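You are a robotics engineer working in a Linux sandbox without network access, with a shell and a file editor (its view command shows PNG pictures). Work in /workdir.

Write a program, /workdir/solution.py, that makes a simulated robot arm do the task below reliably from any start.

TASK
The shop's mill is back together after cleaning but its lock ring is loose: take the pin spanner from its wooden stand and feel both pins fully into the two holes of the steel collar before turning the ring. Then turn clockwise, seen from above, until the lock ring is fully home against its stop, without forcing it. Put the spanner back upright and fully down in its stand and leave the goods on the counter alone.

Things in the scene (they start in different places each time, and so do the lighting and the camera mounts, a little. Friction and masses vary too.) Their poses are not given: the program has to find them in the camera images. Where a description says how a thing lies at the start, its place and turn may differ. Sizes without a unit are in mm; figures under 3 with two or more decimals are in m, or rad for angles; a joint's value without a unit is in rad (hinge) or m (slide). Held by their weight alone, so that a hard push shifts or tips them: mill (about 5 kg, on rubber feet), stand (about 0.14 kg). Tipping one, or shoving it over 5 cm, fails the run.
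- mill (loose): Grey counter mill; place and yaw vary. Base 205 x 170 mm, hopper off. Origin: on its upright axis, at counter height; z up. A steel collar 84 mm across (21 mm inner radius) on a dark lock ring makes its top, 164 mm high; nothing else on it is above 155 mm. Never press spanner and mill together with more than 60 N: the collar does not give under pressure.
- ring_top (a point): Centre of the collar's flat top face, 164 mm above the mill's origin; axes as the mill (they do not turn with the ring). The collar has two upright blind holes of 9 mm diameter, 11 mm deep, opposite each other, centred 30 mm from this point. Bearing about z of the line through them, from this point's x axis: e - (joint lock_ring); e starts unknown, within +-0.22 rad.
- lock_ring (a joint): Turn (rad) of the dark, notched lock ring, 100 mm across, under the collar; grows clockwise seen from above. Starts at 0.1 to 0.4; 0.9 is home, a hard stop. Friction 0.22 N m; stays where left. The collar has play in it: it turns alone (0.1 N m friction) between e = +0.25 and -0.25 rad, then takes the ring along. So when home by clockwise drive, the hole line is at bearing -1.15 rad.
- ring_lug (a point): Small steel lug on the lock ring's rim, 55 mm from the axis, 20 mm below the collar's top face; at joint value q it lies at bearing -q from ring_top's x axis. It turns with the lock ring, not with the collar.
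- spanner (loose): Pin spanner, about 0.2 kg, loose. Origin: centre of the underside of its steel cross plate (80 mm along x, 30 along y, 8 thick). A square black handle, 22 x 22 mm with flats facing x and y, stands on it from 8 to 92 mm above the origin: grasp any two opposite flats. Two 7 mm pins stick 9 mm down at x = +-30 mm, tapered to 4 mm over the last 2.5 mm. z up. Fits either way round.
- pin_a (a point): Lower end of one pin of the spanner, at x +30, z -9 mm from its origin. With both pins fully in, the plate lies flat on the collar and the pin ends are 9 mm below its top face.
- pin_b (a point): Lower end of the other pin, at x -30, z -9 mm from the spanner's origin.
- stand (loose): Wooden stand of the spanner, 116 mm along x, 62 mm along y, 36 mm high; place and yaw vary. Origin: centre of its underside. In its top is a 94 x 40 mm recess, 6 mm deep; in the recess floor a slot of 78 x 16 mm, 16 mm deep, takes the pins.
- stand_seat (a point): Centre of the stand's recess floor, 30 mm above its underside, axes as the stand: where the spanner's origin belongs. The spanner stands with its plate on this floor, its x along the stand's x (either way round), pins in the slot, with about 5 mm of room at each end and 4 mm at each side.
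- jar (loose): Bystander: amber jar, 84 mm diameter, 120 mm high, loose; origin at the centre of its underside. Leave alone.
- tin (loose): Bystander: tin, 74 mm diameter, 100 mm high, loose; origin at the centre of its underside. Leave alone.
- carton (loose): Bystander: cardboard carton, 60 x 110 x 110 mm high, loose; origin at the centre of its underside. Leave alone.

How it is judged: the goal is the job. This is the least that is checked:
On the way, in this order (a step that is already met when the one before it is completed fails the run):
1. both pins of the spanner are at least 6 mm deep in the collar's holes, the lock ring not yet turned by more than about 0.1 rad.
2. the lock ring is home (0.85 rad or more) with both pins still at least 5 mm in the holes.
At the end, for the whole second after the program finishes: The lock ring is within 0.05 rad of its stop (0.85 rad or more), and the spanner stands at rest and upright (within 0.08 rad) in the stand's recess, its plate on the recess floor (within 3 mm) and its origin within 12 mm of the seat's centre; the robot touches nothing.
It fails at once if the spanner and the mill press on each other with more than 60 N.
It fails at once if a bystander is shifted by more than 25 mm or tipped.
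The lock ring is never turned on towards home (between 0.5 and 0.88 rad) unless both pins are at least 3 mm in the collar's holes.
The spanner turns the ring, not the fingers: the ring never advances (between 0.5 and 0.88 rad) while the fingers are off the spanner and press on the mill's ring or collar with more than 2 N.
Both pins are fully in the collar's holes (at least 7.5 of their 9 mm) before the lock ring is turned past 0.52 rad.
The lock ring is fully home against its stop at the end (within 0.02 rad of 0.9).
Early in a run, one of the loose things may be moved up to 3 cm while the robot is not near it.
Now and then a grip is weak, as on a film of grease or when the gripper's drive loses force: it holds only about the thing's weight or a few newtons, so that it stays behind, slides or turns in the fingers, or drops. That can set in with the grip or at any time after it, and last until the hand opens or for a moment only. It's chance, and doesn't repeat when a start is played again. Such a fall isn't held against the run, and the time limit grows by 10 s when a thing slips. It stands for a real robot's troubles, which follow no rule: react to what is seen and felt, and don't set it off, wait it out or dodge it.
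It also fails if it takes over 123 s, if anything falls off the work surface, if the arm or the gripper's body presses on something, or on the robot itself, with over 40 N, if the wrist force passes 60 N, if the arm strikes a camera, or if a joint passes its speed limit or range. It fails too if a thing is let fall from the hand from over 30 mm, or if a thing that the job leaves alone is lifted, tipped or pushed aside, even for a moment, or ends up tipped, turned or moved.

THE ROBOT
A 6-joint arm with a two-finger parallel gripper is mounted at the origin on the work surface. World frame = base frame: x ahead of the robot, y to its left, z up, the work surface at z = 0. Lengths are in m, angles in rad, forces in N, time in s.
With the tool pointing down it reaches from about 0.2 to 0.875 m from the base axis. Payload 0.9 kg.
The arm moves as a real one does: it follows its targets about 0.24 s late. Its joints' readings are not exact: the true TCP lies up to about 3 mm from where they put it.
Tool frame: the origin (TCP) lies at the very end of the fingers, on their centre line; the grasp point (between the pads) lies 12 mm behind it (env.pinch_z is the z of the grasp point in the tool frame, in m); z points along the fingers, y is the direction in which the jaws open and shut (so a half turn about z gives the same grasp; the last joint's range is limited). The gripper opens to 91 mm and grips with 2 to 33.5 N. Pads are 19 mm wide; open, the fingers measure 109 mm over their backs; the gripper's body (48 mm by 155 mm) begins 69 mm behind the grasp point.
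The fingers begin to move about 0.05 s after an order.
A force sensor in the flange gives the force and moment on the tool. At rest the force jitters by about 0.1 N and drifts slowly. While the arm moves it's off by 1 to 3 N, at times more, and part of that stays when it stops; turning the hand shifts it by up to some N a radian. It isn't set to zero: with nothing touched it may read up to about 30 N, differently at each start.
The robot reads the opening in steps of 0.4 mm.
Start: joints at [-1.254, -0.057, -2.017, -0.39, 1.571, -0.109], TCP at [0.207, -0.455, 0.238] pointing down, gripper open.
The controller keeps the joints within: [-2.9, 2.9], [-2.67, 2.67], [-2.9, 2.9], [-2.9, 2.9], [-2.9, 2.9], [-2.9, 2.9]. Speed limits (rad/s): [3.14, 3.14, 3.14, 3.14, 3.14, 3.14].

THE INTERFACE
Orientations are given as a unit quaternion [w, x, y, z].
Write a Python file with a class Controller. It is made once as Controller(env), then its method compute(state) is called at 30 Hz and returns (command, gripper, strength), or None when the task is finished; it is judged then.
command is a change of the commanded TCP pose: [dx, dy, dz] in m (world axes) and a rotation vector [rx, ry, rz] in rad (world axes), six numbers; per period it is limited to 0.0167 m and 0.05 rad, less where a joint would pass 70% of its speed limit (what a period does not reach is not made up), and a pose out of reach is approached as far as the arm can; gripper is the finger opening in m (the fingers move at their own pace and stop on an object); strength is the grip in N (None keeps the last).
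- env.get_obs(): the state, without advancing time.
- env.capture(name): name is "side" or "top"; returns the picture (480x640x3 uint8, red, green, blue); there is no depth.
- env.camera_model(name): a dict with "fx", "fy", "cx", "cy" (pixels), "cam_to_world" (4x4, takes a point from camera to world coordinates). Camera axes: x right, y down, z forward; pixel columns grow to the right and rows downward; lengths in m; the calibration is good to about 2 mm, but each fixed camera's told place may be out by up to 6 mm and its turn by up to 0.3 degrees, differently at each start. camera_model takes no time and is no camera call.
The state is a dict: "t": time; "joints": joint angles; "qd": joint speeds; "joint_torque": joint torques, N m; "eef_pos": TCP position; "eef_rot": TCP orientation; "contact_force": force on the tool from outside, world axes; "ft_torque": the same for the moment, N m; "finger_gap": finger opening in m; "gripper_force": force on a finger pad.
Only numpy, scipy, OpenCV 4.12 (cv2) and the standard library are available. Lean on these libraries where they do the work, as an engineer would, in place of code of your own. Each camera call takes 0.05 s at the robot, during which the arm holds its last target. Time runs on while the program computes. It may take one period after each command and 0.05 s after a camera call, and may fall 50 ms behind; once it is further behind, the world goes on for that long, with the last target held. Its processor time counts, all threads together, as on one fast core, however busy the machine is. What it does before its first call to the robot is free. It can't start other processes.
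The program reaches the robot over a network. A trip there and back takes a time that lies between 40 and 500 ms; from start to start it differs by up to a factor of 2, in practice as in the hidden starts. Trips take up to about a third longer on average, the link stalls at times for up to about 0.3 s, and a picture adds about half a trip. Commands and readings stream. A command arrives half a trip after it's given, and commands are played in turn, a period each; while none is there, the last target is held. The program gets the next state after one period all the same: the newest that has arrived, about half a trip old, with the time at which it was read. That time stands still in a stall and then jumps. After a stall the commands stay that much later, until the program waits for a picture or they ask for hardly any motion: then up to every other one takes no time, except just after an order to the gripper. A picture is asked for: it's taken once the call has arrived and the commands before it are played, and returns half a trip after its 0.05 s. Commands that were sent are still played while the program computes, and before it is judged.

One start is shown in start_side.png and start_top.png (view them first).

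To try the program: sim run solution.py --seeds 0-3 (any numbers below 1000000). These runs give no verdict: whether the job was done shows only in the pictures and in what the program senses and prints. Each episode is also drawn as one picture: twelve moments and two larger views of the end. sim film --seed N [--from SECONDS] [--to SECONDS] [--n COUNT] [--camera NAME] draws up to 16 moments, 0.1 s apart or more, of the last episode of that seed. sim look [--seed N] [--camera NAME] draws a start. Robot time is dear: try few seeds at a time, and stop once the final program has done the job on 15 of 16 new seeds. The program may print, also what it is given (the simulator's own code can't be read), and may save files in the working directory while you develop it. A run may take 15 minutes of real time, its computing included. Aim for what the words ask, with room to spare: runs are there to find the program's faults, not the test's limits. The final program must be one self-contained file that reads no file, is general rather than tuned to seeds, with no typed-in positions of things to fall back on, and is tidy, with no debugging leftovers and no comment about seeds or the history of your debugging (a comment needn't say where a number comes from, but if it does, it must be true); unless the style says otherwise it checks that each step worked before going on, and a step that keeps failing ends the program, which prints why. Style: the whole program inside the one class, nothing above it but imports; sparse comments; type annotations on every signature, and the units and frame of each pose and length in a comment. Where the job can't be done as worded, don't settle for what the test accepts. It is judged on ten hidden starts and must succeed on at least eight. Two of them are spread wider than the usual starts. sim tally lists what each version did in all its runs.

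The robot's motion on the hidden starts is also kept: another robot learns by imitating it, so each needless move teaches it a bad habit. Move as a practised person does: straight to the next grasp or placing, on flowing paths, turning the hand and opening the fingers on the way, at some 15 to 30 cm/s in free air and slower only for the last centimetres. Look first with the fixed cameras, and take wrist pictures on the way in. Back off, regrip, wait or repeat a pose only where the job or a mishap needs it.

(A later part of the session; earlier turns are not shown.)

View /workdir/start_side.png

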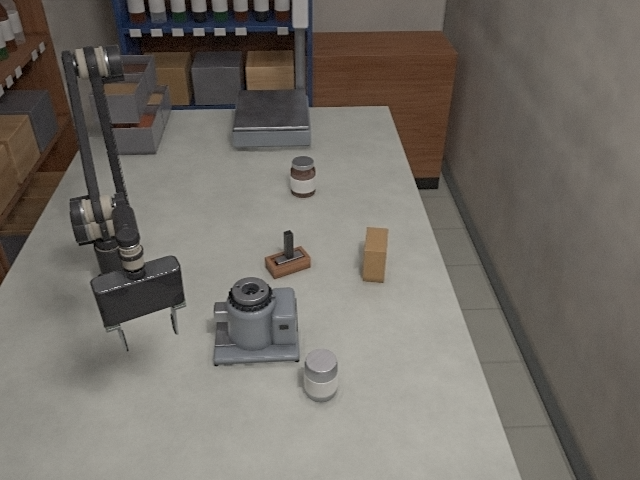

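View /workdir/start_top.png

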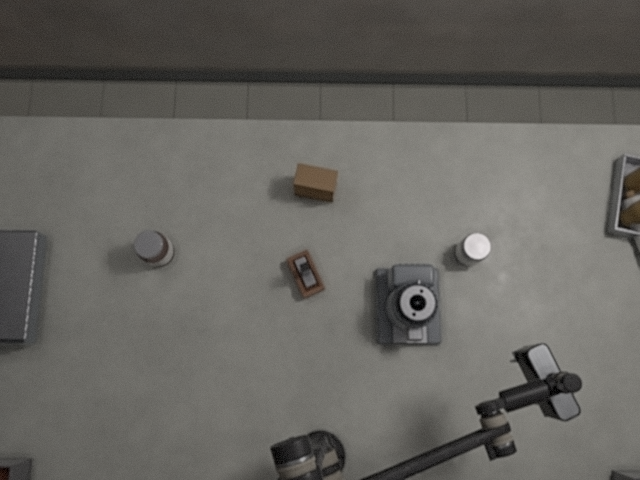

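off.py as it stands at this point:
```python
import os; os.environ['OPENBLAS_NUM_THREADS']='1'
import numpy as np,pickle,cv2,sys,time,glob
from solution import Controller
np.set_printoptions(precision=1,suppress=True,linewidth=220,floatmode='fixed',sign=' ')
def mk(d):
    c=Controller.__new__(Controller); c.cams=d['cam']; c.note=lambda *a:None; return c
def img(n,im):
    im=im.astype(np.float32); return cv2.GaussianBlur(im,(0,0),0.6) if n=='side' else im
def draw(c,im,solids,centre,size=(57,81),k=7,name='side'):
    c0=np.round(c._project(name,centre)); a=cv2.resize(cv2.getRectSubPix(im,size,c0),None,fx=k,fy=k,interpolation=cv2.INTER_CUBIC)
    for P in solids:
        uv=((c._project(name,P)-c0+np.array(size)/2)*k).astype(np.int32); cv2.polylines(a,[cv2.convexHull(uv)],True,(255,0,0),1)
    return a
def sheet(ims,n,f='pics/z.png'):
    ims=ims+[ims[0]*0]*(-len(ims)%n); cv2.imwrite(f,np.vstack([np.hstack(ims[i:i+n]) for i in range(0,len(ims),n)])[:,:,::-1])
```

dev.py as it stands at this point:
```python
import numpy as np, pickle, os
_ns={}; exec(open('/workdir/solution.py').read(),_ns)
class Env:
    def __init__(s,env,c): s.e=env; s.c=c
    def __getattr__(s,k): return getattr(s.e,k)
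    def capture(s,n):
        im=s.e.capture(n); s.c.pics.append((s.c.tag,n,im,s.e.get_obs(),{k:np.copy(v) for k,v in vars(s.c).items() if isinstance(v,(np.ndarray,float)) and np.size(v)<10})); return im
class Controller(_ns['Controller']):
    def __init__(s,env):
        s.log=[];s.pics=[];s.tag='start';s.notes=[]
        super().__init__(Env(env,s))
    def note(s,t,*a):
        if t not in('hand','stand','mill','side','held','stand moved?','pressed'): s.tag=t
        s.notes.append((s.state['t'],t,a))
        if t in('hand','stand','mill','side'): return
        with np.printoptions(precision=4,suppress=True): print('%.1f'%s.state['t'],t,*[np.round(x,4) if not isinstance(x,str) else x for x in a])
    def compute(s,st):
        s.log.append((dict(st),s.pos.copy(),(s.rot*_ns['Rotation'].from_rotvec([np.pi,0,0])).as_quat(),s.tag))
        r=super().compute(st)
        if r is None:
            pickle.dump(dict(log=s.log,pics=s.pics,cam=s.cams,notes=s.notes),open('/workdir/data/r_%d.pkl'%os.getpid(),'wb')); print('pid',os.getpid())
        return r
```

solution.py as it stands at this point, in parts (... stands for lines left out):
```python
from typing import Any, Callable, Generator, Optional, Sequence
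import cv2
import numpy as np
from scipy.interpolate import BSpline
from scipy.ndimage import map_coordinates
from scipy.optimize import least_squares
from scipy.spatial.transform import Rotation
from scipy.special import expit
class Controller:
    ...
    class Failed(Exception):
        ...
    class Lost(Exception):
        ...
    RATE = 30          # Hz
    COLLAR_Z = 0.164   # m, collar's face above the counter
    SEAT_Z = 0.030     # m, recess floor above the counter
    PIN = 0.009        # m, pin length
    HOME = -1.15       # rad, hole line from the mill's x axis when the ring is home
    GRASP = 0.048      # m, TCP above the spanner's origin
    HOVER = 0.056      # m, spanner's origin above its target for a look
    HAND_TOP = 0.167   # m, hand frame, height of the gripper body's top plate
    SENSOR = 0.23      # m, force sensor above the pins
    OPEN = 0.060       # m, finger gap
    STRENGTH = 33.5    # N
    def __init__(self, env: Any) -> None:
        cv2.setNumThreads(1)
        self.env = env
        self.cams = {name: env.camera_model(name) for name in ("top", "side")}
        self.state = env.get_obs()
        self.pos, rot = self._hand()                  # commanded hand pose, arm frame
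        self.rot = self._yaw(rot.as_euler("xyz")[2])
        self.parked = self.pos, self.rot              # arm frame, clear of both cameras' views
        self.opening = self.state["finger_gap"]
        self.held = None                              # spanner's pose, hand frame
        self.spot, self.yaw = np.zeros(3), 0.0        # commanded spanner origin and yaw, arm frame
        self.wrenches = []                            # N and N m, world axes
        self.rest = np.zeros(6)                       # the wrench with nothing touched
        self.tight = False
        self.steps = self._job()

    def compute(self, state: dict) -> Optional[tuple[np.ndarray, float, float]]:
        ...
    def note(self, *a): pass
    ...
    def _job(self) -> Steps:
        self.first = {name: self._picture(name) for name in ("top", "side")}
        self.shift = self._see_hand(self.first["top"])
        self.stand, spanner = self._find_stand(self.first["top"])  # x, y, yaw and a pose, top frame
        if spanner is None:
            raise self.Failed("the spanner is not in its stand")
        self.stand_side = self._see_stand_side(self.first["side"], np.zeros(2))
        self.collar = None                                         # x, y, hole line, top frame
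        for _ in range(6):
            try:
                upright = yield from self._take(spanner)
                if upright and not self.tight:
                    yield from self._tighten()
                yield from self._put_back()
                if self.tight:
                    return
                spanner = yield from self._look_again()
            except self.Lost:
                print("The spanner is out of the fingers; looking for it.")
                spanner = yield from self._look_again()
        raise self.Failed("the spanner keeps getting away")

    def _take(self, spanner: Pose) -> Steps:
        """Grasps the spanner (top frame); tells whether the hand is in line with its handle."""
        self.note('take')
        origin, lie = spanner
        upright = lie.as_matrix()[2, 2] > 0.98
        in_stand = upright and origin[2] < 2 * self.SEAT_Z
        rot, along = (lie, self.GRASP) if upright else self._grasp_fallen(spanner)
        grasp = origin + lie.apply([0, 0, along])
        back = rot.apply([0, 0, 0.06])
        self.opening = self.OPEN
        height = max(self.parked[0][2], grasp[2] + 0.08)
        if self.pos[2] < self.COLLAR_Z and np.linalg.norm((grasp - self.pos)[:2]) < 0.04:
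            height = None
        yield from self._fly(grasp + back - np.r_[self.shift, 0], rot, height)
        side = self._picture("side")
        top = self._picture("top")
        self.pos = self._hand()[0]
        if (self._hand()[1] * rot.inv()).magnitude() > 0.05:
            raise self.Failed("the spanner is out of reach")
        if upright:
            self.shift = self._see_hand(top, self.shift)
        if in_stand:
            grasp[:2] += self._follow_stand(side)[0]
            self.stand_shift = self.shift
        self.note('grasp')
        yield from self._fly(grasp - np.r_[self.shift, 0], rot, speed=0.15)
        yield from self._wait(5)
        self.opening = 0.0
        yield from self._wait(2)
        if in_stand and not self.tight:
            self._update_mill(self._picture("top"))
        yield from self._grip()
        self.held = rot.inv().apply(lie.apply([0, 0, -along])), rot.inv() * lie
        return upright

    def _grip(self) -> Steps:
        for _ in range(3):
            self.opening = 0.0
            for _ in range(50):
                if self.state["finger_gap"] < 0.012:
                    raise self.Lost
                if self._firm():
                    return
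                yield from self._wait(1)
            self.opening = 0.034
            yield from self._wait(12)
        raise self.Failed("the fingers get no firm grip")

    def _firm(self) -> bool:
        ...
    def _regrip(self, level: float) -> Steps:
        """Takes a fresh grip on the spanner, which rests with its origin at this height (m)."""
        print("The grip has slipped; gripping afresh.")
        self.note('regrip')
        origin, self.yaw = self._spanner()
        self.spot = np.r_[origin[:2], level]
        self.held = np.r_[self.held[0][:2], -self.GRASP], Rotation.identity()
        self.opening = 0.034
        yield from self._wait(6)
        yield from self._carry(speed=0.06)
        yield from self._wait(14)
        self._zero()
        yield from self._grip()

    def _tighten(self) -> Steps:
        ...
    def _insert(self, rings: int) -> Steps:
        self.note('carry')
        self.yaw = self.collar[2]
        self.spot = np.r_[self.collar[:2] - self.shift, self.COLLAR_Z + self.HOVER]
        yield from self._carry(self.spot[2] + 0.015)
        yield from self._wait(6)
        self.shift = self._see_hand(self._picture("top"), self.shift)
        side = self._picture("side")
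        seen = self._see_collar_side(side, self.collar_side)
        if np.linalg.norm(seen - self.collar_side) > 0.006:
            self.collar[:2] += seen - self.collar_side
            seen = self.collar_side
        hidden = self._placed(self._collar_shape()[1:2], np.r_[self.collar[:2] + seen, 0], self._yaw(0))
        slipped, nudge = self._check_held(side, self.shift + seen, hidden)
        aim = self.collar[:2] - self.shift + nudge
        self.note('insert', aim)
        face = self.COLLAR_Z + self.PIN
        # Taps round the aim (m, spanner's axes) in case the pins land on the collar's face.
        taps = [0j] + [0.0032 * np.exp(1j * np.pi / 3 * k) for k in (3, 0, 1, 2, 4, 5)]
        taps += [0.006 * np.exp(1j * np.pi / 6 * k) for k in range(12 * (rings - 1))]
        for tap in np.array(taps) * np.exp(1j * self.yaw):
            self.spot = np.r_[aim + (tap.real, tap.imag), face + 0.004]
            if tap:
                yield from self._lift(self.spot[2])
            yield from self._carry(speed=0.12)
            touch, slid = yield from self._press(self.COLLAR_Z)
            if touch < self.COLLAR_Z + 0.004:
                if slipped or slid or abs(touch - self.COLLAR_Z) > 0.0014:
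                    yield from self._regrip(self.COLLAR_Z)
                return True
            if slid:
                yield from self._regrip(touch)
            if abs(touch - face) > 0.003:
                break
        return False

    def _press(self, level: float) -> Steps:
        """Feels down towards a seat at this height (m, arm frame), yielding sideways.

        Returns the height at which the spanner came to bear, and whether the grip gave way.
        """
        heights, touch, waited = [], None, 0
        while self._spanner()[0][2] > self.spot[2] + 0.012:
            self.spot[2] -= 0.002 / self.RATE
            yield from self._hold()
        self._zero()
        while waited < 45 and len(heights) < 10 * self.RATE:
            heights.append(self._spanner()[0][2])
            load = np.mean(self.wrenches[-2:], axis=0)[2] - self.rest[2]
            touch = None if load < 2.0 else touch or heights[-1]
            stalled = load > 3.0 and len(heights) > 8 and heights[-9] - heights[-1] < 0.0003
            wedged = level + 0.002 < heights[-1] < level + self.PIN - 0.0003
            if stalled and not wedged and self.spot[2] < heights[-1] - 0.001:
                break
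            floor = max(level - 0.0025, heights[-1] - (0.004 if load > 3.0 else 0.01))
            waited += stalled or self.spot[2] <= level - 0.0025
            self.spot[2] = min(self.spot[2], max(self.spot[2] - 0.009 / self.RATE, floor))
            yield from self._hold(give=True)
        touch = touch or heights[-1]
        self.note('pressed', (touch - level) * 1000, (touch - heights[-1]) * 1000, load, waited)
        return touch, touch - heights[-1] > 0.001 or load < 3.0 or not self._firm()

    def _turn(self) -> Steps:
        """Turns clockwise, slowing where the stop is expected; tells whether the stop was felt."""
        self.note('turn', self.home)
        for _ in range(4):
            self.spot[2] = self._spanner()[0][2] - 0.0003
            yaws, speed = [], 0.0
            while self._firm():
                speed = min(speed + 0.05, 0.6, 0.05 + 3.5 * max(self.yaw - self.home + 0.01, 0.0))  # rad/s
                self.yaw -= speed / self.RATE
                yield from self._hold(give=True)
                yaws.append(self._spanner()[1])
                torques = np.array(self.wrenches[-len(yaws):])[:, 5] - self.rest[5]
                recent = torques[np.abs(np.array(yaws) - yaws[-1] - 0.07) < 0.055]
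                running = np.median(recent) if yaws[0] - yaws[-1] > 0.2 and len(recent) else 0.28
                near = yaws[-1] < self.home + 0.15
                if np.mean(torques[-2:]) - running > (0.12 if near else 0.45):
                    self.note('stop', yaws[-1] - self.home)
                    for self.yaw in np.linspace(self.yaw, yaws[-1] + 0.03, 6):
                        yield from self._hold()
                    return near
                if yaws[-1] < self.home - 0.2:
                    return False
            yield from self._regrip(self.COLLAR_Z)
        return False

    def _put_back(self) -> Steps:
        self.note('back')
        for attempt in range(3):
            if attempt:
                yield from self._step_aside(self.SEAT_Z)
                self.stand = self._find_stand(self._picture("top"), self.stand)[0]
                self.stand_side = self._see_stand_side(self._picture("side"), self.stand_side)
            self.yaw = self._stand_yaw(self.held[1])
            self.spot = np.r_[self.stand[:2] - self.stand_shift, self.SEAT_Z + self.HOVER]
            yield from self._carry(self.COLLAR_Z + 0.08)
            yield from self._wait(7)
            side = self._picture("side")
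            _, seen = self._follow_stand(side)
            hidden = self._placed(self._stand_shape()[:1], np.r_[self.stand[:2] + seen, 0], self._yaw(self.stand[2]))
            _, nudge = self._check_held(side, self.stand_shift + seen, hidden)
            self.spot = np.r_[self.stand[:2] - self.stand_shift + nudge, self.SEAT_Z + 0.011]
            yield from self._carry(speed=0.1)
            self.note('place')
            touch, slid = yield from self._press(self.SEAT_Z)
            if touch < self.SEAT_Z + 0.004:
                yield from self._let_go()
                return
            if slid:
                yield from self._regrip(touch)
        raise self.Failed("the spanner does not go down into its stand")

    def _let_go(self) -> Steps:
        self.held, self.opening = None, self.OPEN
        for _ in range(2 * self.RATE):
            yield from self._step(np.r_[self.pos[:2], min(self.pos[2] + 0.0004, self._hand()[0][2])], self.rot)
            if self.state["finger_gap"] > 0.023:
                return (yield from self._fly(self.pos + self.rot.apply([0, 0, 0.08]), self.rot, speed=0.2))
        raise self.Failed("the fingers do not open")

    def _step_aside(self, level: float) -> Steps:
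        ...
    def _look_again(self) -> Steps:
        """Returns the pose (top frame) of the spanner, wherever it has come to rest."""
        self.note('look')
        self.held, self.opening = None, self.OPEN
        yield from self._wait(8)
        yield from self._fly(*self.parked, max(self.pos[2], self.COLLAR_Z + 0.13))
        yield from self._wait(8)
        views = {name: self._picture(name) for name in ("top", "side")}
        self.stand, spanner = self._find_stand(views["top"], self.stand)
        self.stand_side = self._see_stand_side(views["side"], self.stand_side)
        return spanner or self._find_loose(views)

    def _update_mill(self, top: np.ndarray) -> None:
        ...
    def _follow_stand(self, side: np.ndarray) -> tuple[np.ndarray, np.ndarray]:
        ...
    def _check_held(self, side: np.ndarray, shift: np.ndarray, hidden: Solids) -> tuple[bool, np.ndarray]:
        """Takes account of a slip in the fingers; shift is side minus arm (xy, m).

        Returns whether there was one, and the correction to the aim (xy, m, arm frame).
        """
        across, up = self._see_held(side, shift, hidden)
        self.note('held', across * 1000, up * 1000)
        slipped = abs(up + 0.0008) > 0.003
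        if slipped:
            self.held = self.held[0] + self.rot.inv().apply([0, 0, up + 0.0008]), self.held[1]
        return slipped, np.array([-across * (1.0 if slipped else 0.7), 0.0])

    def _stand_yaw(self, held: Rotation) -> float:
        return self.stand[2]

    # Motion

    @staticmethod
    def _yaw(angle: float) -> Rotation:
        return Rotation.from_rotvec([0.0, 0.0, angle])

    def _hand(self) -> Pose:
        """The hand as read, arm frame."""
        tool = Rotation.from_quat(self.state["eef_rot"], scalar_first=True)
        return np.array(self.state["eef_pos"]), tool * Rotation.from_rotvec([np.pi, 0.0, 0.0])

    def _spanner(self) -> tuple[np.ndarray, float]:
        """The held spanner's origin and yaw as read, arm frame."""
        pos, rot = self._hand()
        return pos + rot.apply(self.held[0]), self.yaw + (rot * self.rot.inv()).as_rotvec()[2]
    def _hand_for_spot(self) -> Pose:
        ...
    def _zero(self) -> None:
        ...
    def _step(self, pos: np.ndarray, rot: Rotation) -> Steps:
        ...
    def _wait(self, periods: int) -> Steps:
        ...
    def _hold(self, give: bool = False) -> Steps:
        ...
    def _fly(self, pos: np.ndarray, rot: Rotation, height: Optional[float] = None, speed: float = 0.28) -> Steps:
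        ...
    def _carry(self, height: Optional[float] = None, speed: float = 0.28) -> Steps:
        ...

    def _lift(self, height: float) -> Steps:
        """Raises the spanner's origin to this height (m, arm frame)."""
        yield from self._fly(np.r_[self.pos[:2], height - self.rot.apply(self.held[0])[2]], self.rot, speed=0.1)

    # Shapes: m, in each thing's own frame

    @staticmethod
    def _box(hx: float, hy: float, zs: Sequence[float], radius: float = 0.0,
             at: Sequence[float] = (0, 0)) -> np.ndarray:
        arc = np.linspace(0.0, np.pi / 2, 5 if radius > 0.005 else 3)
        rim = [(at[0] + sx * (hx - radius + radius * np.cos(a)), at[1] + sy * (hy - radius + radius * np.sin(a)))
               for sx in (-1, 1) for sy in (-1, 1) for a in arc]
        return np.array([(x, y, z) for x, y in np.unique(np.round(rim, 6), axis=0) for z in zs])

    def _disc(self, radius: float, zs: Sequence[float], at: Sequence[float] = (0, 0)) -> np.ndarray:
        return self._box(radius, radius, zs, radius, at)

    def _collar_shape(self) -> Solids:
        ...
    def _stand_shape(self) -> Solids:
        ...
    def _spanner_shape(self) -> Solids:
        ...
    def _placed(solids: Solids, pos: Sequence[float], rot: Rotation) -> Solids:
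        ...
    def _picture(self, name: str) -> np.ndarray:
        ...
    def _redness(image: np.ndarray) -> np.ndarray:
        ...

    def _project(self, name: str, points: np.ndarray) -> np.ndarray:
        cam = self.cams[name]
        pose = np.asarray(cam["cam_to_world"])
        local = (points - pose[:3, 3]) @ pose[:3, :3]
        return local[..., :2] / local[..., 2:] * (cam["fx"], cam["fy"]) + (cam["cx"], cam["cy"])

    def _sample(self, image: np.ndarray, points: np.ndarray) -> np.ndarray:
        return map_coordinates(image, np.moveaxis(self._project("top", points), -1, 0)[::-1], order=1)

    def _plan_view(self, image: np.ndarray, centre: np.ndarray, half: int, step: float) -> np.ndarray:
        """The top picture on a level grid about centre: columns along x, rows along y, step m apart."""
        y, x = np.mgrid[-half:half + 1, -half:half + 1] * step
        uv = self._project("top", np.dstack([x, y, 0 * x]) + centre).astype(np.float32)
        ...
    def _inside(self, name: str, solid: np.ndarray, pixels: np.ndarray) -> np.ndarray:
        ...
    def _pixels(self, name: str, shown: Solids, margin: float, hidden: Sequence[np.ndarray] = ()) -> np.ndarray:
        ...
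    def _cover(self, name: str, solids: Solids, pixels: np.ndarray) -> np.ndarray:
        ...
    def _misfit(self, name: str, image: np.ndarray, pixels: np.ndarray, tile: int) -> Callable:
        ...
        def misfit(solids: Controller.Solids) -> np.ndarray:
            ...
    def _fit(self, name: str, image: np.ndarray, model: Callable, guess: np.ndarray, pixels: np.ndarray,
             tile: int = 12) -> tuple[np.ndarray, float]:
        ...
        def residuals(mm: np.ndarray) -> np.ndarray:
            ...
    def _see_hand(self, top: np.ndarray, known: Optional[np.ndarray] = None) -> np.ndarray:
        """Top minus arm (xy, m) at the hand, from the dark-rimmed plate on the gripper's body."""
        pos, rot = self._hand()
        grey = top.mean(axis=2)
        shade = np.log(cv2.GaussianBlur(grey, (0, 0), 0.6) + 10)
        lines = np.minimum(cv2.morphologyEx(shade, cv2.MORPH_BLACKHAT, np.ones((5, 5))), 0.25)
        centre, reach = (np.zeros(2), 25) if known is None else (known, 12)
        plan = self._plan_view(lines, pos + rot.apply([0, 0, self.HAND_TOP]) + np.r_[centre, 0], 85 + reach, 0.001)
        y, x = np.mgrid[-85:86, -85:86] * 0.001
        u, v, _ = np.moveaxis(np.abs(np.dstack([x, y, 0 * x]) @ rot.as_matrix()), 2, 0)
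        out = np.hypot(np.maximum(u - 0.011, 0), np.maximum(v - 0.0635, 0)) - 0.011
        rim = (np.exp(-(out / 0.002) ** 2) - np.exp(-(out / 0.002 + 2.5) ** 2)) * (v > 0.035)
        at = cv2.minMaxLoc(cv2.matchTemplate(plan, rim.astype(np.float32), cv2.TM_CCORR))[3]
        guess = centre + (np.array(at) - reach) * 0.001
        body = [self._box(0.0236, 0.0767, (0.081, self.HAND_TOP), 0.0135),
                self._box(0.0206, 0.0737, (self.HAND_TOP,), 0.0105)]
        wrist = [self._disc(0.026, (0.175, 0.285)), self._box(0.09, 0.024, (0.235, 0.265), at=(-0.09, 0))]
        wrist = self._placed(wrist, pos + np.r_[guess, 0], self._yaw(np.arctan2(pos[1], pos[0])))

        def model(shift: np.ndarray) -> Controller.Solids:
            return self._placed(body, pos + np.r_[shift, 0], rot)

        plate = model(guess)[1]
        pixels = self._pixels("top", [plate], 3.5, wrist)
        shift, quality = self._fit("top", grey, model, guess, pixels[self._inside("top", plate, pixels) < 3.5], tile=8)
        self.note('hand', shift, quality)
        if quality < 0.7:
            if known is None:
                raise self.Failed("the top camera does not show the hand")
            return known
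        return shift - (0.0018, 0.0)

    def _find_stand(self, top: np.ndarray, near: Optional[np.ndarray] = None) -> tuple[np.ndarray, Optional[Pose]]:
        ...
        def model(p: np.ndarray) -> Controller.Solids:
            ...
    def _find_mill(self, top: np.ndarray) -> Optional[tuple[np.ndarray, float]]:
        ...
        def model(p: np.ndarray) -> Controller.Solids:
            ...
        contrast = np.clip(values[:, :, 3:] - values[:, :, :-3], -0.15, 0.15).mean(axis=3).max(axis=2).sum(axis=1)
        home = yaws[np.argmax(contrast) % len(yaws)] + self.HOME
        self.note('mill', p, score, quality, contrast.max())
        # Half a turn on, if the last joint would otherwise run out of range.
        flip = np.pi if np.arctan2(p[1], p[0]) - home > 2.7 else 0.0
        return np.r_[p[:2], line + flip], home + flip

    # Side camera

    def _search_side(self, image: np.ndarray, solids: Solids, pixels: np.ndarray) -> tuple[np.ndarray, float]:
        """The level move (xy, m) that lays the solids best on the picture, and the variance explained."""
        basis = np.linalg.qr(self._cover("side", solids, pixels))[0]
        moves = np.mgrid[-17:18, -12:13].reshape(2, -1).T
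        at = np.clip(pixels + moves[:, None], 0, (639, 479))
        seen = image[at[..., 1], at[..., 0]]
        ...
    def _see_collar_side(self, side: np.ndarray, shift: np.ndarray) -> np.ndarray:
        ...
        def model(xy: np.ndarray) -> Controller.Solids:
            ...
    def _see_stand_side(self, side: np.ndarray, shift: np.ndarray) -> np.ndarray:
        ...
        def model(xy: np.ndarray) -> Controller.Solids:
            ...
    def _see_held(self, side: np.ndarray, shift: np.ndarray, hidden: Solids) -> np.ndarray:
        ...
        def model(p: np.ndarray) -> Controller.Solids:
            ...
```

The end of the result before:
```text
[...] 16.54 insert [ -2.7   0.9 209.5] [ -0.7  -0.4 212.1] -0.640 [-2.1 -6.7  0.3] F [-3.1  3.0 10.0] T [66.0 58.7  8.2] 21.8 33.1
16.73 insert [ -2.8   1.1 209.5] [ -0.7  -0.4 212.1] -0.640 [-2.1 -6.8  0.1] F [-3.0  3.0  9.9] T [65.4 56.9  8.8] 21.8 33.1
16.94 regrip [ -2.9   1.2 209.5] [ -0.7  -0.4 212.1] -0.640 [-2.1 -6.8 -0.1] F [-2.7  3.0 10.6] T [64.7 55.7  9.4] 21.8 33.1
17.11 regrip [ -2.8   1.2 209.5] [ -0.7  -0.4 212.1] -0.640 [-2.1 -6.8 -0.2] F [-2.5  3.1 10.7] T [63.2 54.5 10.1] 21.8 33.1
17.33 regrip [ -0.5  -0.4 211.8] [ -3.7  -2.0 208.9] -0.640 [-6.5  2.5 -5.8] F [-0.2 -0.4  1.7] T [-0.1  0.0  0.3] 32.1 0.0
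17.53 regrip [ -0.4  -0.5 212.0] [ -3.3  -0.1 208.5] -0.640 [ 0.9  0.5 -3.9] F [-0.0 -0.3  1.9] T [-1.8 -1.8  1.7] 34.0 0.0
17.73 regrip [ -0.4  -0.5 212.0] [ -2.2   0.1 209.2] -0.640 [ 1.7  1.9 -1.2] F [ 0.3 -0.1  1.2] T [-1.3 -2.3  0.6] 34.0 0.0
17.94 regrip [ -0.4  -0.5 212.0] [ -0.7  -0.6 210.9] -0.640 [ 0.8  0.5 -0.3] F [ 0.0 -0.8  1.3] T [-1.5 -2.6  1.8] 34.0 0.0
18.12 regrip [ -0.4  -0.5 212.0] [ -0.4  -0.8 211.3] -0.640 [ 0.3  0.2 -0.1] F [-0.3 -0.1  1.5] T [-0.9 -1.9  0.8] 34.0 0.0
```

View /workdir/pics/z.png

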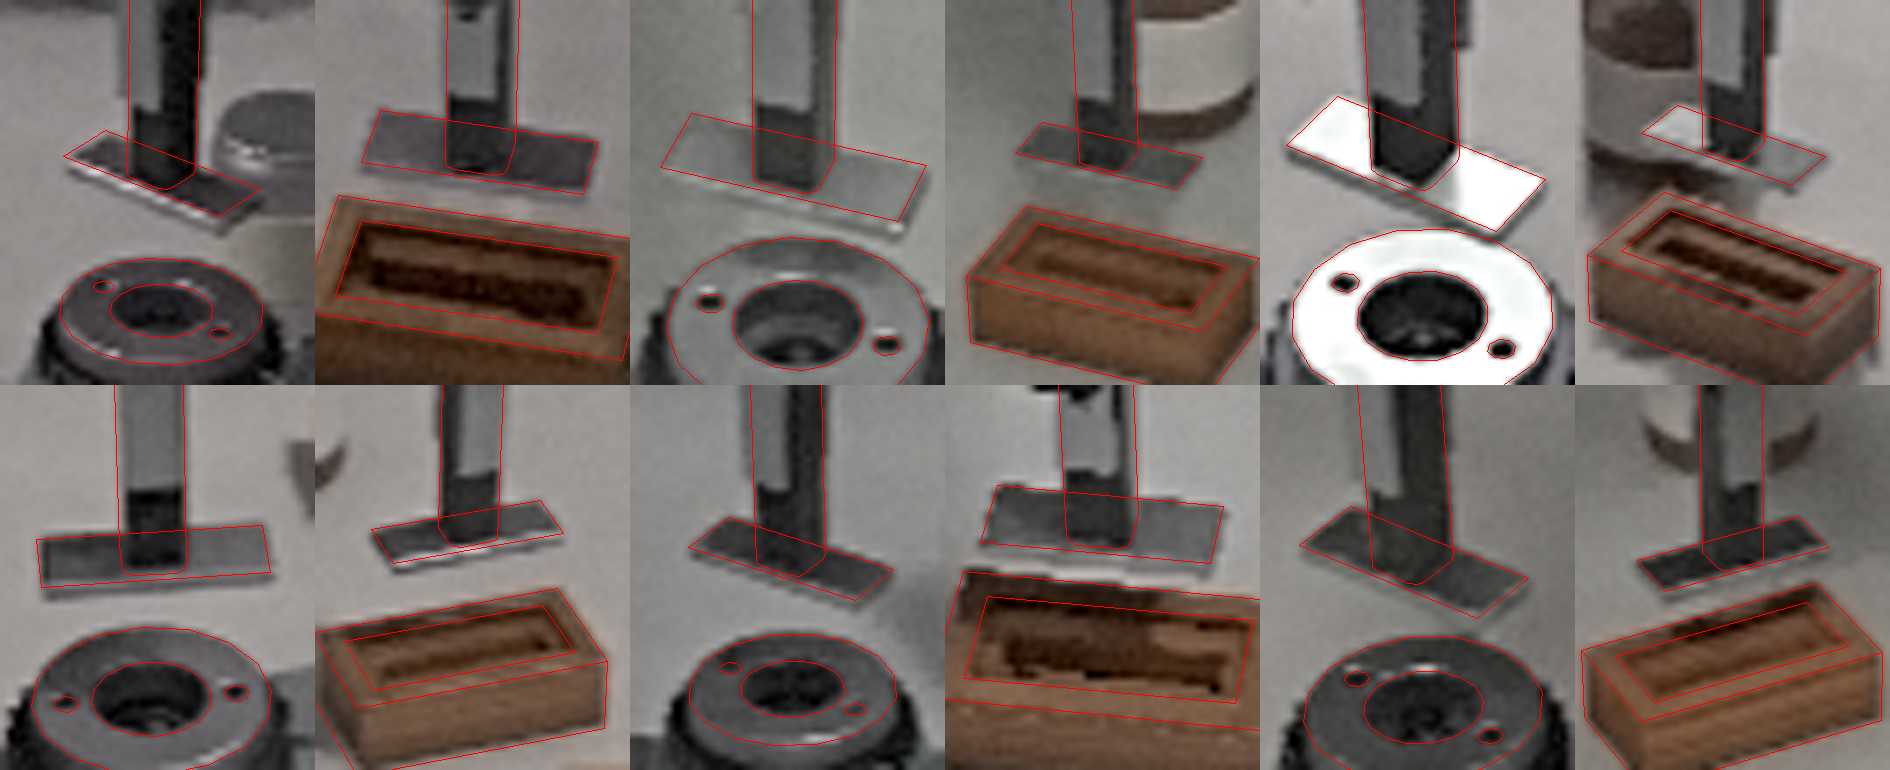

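```bash
cd /workdir; cat > t5.py <<'E'
from off import *
for f in sys.argv[1:]:
    d=pickle.load(open(f'data/r_{f}.pkl','rb')); P=d['pics']; a=[p for p in P if p[0]=='take' and p[1]=='top'][0]
    j=a[3]['eef_pos']-a[4]['pos']
    print(f,d['log'][0][1]*1e3,'|',' '.join(f"{t[0]}{n[0]}{(o['eef_pos']-v['pos']+(j if t not in('take',) else 0))*1e3}" for t,n,im,o,v in P[2:8]))
E
python3 t5.py 20917 20922 20919 20923 22016 22019 14765 14769 14770 14775 16176 16464
```

```text
20917 [ 206.2 -453.9  235.6] | ts[ 0.9 -0.3  6.0] tt[ 0.4 -1.4  3.0] gt[ 0.1 -2.4  3.5] ct[ 0.3 -1.5  3.6] cs[ 0.4 -1.5  2.9] bs[-0.6 -2.4  3.7]
20922 [ 206.2 -453.9  235.6] | ts[-0.4 -0.3  6.2] tt[ 0.3 -1.4  3.0] gt[ 0.5 -1.4  3.7] ct[ 0.3 -0.6  3.1] cs[ 0.3 -1.4  2.9] bs[-0.4 -1.1  3.2]
20919 [ 206.2 -453.9  235.6] | ts[-0.7 -0.0  7.7] tt[ 0.3 -1.2  3.2] gt[ 0.5 -1.5  3.3] ct[ 0.4 -1.1  3.7] cs[ 0.6 -1.5  3.3] bs[ 0.8 -1.8  4.1]
20923 [ 206.2 -453.9  235.6] | ts[-0.5  0.0  7.1] tt[ 0.3 -1.2  3.3] gt[ 0.6 -1.9  3.8] ct[ 0.5 -0.8  3.2] cs[ 0.4 -1.3  3.0] bs[ 1.3 -3.7  4.3]
22016 [ 206.2 -453.9  235.6] | ts[ 1.1 -0.2  6.8] tt[ 0.5 -1.3  3.1] gt[-0.5 -3.0  3.4] ct[ 0.3 -1.6  3.4] cs[ 0.4 -1.5  2.9] bs[-0.4 -2.3  3.1]
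22019 [ 206.2 -453.9  235.6] | ts[-0.5  0.0  6.9] tt[ 0.3 -1.0  3.3] gt[ 0.5 -1.3  3.5] ct[ 0.6 -0.8  3.9] cs[ 0.4 -1.3  3.3] bs[ 0.5 -3.4  3.1]
14765 [ 206.2 -453.9  235.6] | ts[ 0.9 -0.3  6.0] tt[ 0.4 -1.4  3.0] gt[ 0.2 -2.2  3.7] ct[ 0.2 -1.5  3.2] cs[ 0.5 -1.5  3.1]
14769 [ 206.2 -453.9  235.6] | ts[-0.0 -0.2  5.5] tt[ 0.4 -1.4  3.0] gt[ 0.5 -1.9  3.6] ct[ 0.5 -1.0  3.1] cs[ 0.4 -1.4  2.9] bs[ 0.6 -2.9  3.4]
14770 [ 206.2 -453.9  235.6] | ts[ 1.0 -0.6  7.0] tt[ 0.6 -1.2  3.0] gt[ 0.1 -2.1  3.7] ct[ 0.1 -1.9  3.2] cs[ 0.4 -1.5  3.0] bs[-1.6 -2.5  3.2]
14775 [ 206.2 -453.9  235.6] | ts[-0.2 -0.4  5.3] tt[ 0.4 -1.4  3.0] gt[ 0.5 -1.5  3.5] ct[ 0.6 -0.8  3.5] cs[ 0.3 -1.5  2.9] bs[ 0.5 -4.0  3.0]
16176 [ 206.2 -453.9  235.6] | ts[ 1.0 -0.9  4.8] tt[ 0.5 -1.3  3.0] gt[-0.4 -2.7  3.7] ct[-0.2 -0.9  3.1] cs[ 0.3 -1.3  2.9] bs[-0.4 -1.8  3.0]
16464 [ 206.2 -453.9  235.6] | ts[ 1.2 -0.3  6.3] tt[ 0.5 -1.3  3.1] gt[-0.4 -2.8  3.7] ct[ 0.2 -1.7  3.3] cs[ 0.4 -1.5  2.9] bs[-0.8 -1.9  3.3]
```

```bash
cd /workdir; python3 - <<'E'
s=open('solution.py').read()
def rep(a,b,n=1):
    global s
    assert s.count(a)>=1,a
    s=s.replace(a,b)
def between(a,b,new):
    global s
    i=s.index(a); j=s.index(b,i); s=s[:i]+new+s[j:]
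rep('''                spanner = yield from self._look_again()
            except self.Lost:
                print("The spanner is out of the fingers; looking for it.")
                spanner = yield from self._look_again()
''','''            except self.Lost:
                print("The spanner is out of the fingers; looking for it.")
            spanner = yield from self._look_again()
''')
rep('''        height = max(self.parked[0][2], grasp[2] + 0.08)
        if self.pos[2] < self.COLLAR_Z and np.linalg.norm((grasp - self.pos)[:2]) < 0.04:
            height = None
''','''        self.rested = spanner if upright else None
        height = min(self.parked[0][2], grasp[2] + back[2] + 1.5 * np.linalg.norm((grasp - self.pos)[:2]))
''')
rep('''        self.pos = self._hand()[0]
        if (self._hand()[1] * rot.inv()).magnitude() > 0.05:
            raise self.Failed("the spanner is out of reach")
''','''        self._check_arrived()
        self.pos = self._hand()[0]
''')
rep('''        self.held = rot.inv().apply(lie.apply([0, 0, -along])), rot.inv() * lie
        return upright
''','''        self.held = rot.inv().apply(origin - np.r_[grasp[:2], self._hand()[0][2]]), rot.inv() * lie
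        return upright

    def _grasp_fallen(self, spanner: Pose) -> Rotation:
        """Hand orientation with the jaws on the handle's upright flats, leaning along the handle."""
        axes = spanner[1].as_matrix().T
        jaws = axes[np.argmin(np.abs(axes[:2, 2]))]
        level = np.r_[axes[2, :2], 0.0] / np.linalg.norm(axes[2, :2])
        lean = min(np.arccos(axes[2, 2]), 0.82)
        wrist = level * np.sin(lean) + (0, 0, np.cos(lean))
        rots = [Rotation.from_matrix(np.column_stack([np.cross(y, wrist), y, wrist])) for y in (jaws, -jaws)]
        return rots[np.argmin([self._twist(spanner[0], rot) for rot in rots])]
''')
rep("(lie, self.GRASP) if upright else self._grasp_fallen(spanner)","(lie if upright else self._grasp_fallen(spanner)), self.GRASP")
rep("rot, along = (lie if upright else self._grasp_fallen(spanner)), self.GRASP","rot = lie if upright else self._grasp_fallen(spanner)")
rep("lie.apply([0, 0, along])","lie.apply([0, 0, self.GRASP])")
rep('''            grasp[:2] += self._follow_stand(side)[0]
''','''            origin[:2] += self._follow_stand(side)[0]
            grasp[:2] = origin[:2]
''')
rep('''        self._zero()
        yield from self._grip()
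''','''        self._zero()
        yield from self._grip()
        self.held[0][2] = level - self._hand()[0][2]
''')
rep('''        self.held = np.r_[self.held[0][:2], -self.GRASP], Rotation.identity()
''','''        self.held[0][2] = -self.GRASP
''')
between("        # Taps round the aim","    def _turn(",'''        # Taps round the aim (m, x + iy) in case the pins land on the face; y is the less certain.
        taps = [0j] + [0.0033j * np.exp(1j * np.pi / 3 * k) for k in (0, 3, 1, 2, 5, 4)]
        taps += [0.006j * np.exp(1j * np.pi / 6 * k) for k in range(12 * (rings - 1))]
        for tap in taps:
            self.spot = np.r_[aim + (tap.real, np.copysign(1.0, nudge[1]) * tap.imag), face + 0.004]
            if tap:
                yield from self._lift(self.spot[2])
            yield from self._carry(speed=0.12)
            touch, slid = yield from self._press(self.COLLAR_Z)
            if touch < self.COLLAR_Z + 0.005:
                if slipped or slid or abs(touch - self.COLLAR_Z) > 0.0014:
                    yield from self._regrip(self.COLLAR_Z)
                return True
            if touch > face + 0.007:
                break
            if touch > face + 0.001:
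                self.held[0][2] -= touch - face
                slipped = True
            if slid:
                yield from self._regrip(face)
        return False

    def _press(self, level: float) -> Steps:
        """Feels down towards a seat at this height (m, arm frame), yielding sideways.

        Returns the height at which the spanner came to bear, and whether the grip gave way.
        """
        start, bottom = self.spot[2], level - 0.003
        heights, touch, waited = [], None, 0
        while waited < 45 and len(heights) < 10 * self.RATE:
            heights.append(self._spanner()[0][2])
            if heights[-1] > start + 0.002:
                self._zero()
            load = np.mean(self.wrenches[-2:], axis=0)[2] - self.rest[2]
            touch = None if load < 2.0 else touch or heights[-1]
            stalled = (load > 3.0 and len(heights) > 8 and heights[-9] - heights[-1] < 0.0003
                       and self.spot[2] < heights[-1] - 0.001)
            if stalled and not level + 0.002 < heights[-1] < level + self.PIN - 0.0003:
                break
            waited += stalled or self.spot[2] <= bottom
            floor = max(bottom, heights[-1] - 0.004) if load > 3.0 else bottom
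            self.spot[2] = min(self.spot[2], max(self.spot[2] - 0.008 / self.RATE, floor))
            yield from self._hold(give=True)
        touch = touch or heights[-1]
        self.note('pressed', (touch - level) * 1000, (touch - heights[-1]) * 1000, load, waited)
        return touch, touch - heights[-1] > 0.001 or load < 3.0 or not self._firm()

''')
rep('''                    self.note('stop', yaws[-1] - self.home)
''','''                    self.note('stop', yaws[-1] - self.home)
                    self.collar[2] = yaws[-1] + 0.03
                    self.rested = np.r_[self.collar[:2], self.COLLAR_Z], self._yaw(self.collar[2])
''')
rep("np.linspace(self.yaw, yaws[-1] + 0.03, 6)","np.linspace(self.yaw, self.collar[2], 6)")
rep('''            self.yaw = self._stand_yaw(self.held[1])
            self.spot = np.r_[self.stand[:2] - self.stand_shift, self.SEAT_Z + self.HOVER]
''','''            self.spot = np.r_[self.stand[:2] - self.stand_shift, self.SEAT_Z + self.HOVER]
            yaws = self.stand[2] + np.array([0.0, np.pi])
            self.yaw = yaws[np.argmin([self._twist(self.spot, self._yaw(yaw) * self.held[1].inv()) for yaw in yaws])]
''')
rep('''            yield from self._wait(7)
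            side = self._picture("side")
''','''            yield from self._wait(12)
            side = self._picture("side")
            self._check_arrived()
''')
rep("+ nudge, self.SEAT_Z + 0.011]","+ nudge, self.SEAT_Z + 0.012]")
rep('''            if touch < self.SEAT_Z + 0.004:
                yield from self._let_go()
                return
            if slid:
                yield from self._regrip(touch)
''','''            if touch < self.SEAT_Z + 0.005:
                yield from self._let_go()
                return
''')
rep("touch, slid = yield from self._press(self.SEAT_Z)","touch, _ = yield from self._press(self.SEAT_Z)")
rep("        self.held, self.opening = None, self.OPEN\n        for _","        self.held, self.rested, self.opening = None, None, self.OPEN\n        for _")
rep('''        yield from self._wait(8)
        yield from self._fly(*self.parked''','''        if self.rested and self._stands_at(self._picture("side"), self.rested[0]):
            return self.rested
        yield from self._fly(*self.parked''')
rep("        return spanner or self._find_loose(views)\n",'''        if spanner and self._stands_at(views["side"], spanner[0]):
            return spanner
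        if self._stands_at(views["side"], np.r_[self.collar[:2], self.COLLAR_Z]):
            return np.r_[self.collar[:2], self.COLLAR_Z], self._yaw(self.collar[2])
        return self._find_fallen(views)
''')
between("        slipped = abs(up + 0.0008)","    # Motion",'''        slipped = abs(up) > 0.0045
        if slipped:
            self.held = self.held[0] + self.rot.inv().apply([0, 0, up]), self.held[1]
            return True, np.array([-across, 0.0])
        # At a known height, a spanner that looks too high is too far from the side camera.
        return False, np.array([-0.8 * across, np.clip(-0.5 * up, -0.0013, 0.0013)])

    def _check_arrived(self) -> None:
        pos, rot = self._hand()
        if np.linalg.norm(pos - self.pos) > 0.015 or (rot * self.rot.inv()).magnitude() > 0.05:
            raise self.Failed("the arm cannot reach its target")

''')
rep('''    def _hand(self) -> Pose:''','''    @staticmethod
    def _twist(pos: np.ndarray, rot: Rotation) -> float:
        """Roughly how far the last joint is from mid-range at this hand pose (arm frame)."""
        jaws = rot.apply([0, 1, 0])
        return abs(np.angle(complex(jaws[1], -jaws[0]) / complex(*pos[:2])))

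    def _hand(self) -> Pose:''')
rep('''        if quality < 0.7:
            if known is None:
                raise self.Failed("the top camera does not show the hand")
            return known
        return shift - (0.0018, 0.0)
''','''        if quality < 0.7:
            if known is None:
                raise self.Failed("the top camera does not show the hand")
            return known
        # The plate reads 1.5 mm high in x, and the camera's tilt error grows below it.
        return (shift - (0.0015, 0.0)) * 1.1
''')
rep("        self.tight = False\n","        self.rested = None                            # where the spanner last stood, top frame\n        self.tight = False\n")
rep("    # Side camera\n",'''    def _find_fallen(self, views: dict[str, np.ndarray]) -> Pose:
        """The pose (top frame) of the spanner lying on the counter, seen with the arm parked."""
        now, before = (cv2.GaussianBlur(image.mean(axis=2), (0, 0), 0.8) for image in (views["top"], self.first["top"]))
        ratio = (now + 5) / (before + 5)
        darker = (ratio < 0.72 * np.median(ratio)).astype(np.float32)
        mill = [self._box(0.115, 0.088, (0.0, 0.02)), self._disc(0.07, (0.0, self.COLLAR_Z)),
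                self._box(0.115, 0.06, (0.0, 0.13))]
        known = (self._placed(mill, (*self.collar[:2], 0), self._yaw(self.home - self.HOME))
                 + self._placed(self._stand_shape()[:1], (*self.stand[:2], 0), self._yaw(self.stand[2])))
        for solid in known:
            cv2.fillConvexPoly(darker, cv2.convexHull(np.int32(self._project("top", solid).round())), 0.0)
        centre = np.array([0.45, 0.0, 0.02])
        plan = (self._plan_view(darker, centre, 250, 0.002) > 0.5).astype(np.uint8)
        _, _, stats, middles = cv2.connectedComponentsWithStats(cv2.morphologyEx(plan, cv2.MORPH_OPEN, np.ones((6, 6))))
        if len(stats) < 2 or stats[1:, cv2.CC_STAT_AREA].max() < 120:
            raise self.Failed("the spanner is nowhere in the open on the counter")
        centre[:2] += (middles[1 + np.argmax(stats[1:, cv2.CC_STAT_AREA])] - 250) * 0.002
        shape = self._spanner_shape()
        side_shift = np.r_[(self.stand_side + self.collar_side) / 2, 0]
        window = self._disc(0.075, (0.0, 0.05)) + np.r_[centre[:2], 0]
        grey = {name: image.mean(axis=2) for name, image in views.items()}
        pixels = self._pixels("top", [window], 0.0, known)
        misfits = self._misfit("top", grey["top"], pixels, 100), self._misfit(
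            "side", grey["side"], self._pixels("side", [window + side_shift], 4.0), 12)
        finds = []
        # It rests on its pins and an edge of the plate, on its side or on an end; the origin's height in m.
        for tip, z in (([0.605, 0, 0], 0.0085), ([1.618, 0, 0], 0.0154), ([0, 1.903, 0], 0.0404)):

            def pose(p: np.ndarray) -> Controller.Pose:
                rot = self._yaw(p[2] / 0.04) * Rotation.from_rotvec(tip)
                return np.r_[p[:2] - rot.apply([0, 0, 0.04])[:2], z], rot

            def model(p: np.ndarray) -> Controller.Solids:
                solids = self._placed(shape, *pose(p))
                return [solids[0], solids[2]]

            guesses = [np.r_[centre[:2], yaw * 0.04] for yaw in np.arange(0, 2 * np.pi, np.pi / 12)]
            for k in np.argsort([np.sum(misfits[0](model(p)) ** 2) for p in guesses])[:4]:
                p = self._fit("top", grey["top"], model, guesses[k], pixels, tile=100)[0]
                costs = np.sum(misfits[0](model(p)) ** 2), np.sum(misfits[1]([s + side_shift for s in model(p)]) ** 2)
                finds.append((np.prod(costs), pose(p)))
                self.note('side', tip, p, costs)
        return finds[np.argmin([cost for cost, _ in finds])][1]

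    # Side camera

    def _stands_at(self, side: np.ndarray, origin: np.ndarray) -> bool:
        """Whether the black handle stands upright over this origin (top frame)."""
        shift = self.collar_side if origin[2] > 2 * self.SEAT_Z else self.stand_side
        x, z = np.meshgrid([-0.024, 0.0, 0.024], np.linspace(0.05, 0.085, 12))
        points = np.dstack([x, 0 * x, z]) + origin + np.r_[shift, 0]
        left, middle, right = np.median(self._sample("side", side.mean(axis=2), points), axis=0)
        self.note('stands', left, middle, right)
        return middle < 0.7 * max(left, right) and middle < 0.95 * min(left, right)
''')
rep('''    def _sample(self, image: np.ndarray, points: np.ndarray) -> np.ndarray:
        return map_coordinates(image, np.moveaxis(self._project("top", points)''','''    def _sample(self, name: str, image: np.ndarray, points: np.ndarray) -> np.ndarray:
        return map_coordinates(image, np.moveaxis(self._project(name, points)''')
for v in('redness','grey','shade'): s=s.replace(f"self._sample({v},",f'self._sample("top", {v},')
open('solution.py','w').write(s)
E
sed -i "s/'stand moved?','pressed')/'stand moved?','pressed','stands')/" dev.py
sim run dev.py --seeds 6,13,16,17,18,19
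```

```text
seed 6: ran (32.22 s, 2.29 s of it while the program computed)
  peaks (forces smoothed over 0.04 s; joint_speed as a share of its limit): {'wrist_N': 11.5, 'joint_speed': 0.43}
  printed:
    0.9 take
    5.5 stand moved? [0.0912 0.1395]
    5.5 grasp
    7.7 carry
    11.6 held 1.1653 1.0551
    11.6 insert [0.507  0.1798]
    13.9 pressed 9.1624 0.3427 8.8581 0
    16.1 pressed 9.4007 0.1398 5.7683 0
    19.1 pressed 0.6362 0.0668 5.4226 12
    19.1 turn -1.259
    22.4 stop -0.0542
    22.6 back
    26.2 stand moved? [-1.0556  0.7537]
    26.2 held 2.0947 -0.3478
    27.1 place
    29.4 pressed 0.0559 0.0807 7.3467 13
    The ring is against its stop and the spanner is back in its stand.
    pid 26473
seed 13: ran (29.36 s, 1.97 s of it while the program computed)
  peaks (forces smoothed over 0.04 s; joint_speed as a share of its limit): {'wrist_N': 10.38, 'joint_speed': 0.24}
  printed:
    0.7 take
    6.4 stand moved? [ 0.0503 -0.056 ]
    6.4 grasp
    8.5 carry
    12.8 held 0.446 1.93
    12.8 insert [ 0.4638 -0.2891]
    15.9 pressed 0.4313 0.0984 6.6957 14
    15.9 turn -1.3574
    19.2 stop -0.049
    19.4 back
    23.6 stand moved? [-0.7439 -0.0192]
    23.6 held 0.5745 0.0795
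    24.4 place
    26.6 pressed 0.83 0.2876 8.9147 10
    The ring is against its stop and the spanner is back in its stand.
    pid 26474
seed 16: ran (29.27 s, 1.38 s of it while the program computed)
  peaks (forces smoothed over 0.04 s; joint_speed as a share of its limit): {'wrist_N': 19.88, 'joint_speed': 0.24}
  printed:
    0.7 take
    5.7 stand moved? [0.048  0.0838]
    5.7 grasp
    10.1 carry
    13.6 held 0.8689 -1.5635
    13.6 insert [ 0.4098 -0.122 ]
    16.6 pressed 0.3513 0.1228 10.6129 7
    16.6 turn -1.2852
    19.8 stop -0.0591
    20.0 back
    23.6 stand moved? [-0.1147 -0.0859]
    23.6 held 2.702 0.1645
    24.5 place
    26.7 pressed -0.0127 0.0382 6.6622 9
    The ring is against its stop and the spanner is back in its stand.
    pid 26475
seed 17: ran (27.93 s, 1.33 s of it while the program computed)
  peaks (forces smoothed over 0.04 s; joint_speed as a share of its limit): {'wrist_N': 8.52, 'joint_speed': 0.5}
  printed:
    0.6 take
    4.3 stand moved? [0.0351 0.0097]
    4.3 grasp
    6.3 carry
    9.8 held 0.1836 -31.9703
    9.8 insert [0.5576 0.1838]
    13.8 pressed -3.5409 0.0 -0.049 45
    The grip has slipped; gripping afresh.
    13.8 regrip
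    15.7 turn -1.2616
    18.8 stop -0.0596
    19.0 back
    22.4 stand moved? [-1.3227  2.2522]
    22.4 held 1.565 -2.3379
    23.2 place
    25.4 pressed -0.3076 0.0984 5.7479 9
    The ring is against its stop and the spanner is back in its stand.
    pid 26477
seed 18: ran (25.47 s, 0.92 s of it while the program computed)
  peaks (forces smoothed over 0.04 s; joint_speed as a share of its limit): {'wrist_N': 15.43, 'joint_speed': 0.25}
  printed:
    0.6 take
    5.1 stand moved? [-0.5787 -0.7625]
    5.1 grasp
    6.9 carry
    10.1 held 1.289 0.4382
    10.1 insert [ 0.4903 -0.121 ]
    13.2 pressed 0.4765 0.1859 8.7664 7
    13.2 turn -1.5328
    16.3 stop -0.0633
    16.5 back
    20.0 stand moved? [-1.1828  0.0751]
    20.0 held 3.693 -0.6468
    20.8 place
    23.0 pressed 0.0199 0.037 7.0692 7
    The ring is against its stop and the spanner is back in its stand.
    pid 27572
seed 19: ran (27.7 s, 1.38 s of it while the program computed)
  peaks (forces smoothed over 0.04 s; joint_speed as a share of its limit): {'wrist_N': 12.55, 'joint_speed': 0.24}
  printed:
    0.7 take
    5.6 stand moved? [0.3985 0.1603]
    5.6 grasp
    7.8 carry
    11.4 held 1.2854 -1.2509
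    11.4 insert [ 0.579  -0.0728]
    14.4 pressed 0.5131 0.0942 6.4212 10
    14.4 turn -1.5296
    18.2 stop -0.0677
    18.4 back
    22.0 stand moved? [0.3317 0.5969]
    22.0 held -2.871 1.0577
    22.9 place
    25.0 pressed 0.0436 0.0294 5.567 10
    The ring is against its stop and the spanner is back in its stand.
    pid 27575
seed 6 drawn, picture: /workdir/pics/film_42_6.png
seed 13 drawn, picture: /workdir/pics/film_42_13.png
seed 16 drawn, picture: /workdir/pics/film_42_16.png
seed 17 drawn, picture: /workdir/pics/film_42_17.png
seed 18 drawn, picture: /workdir/pics/film_42_18.png
seed 19 drawn, picture: /workdir/pics/film_42_19.png
6 run
```

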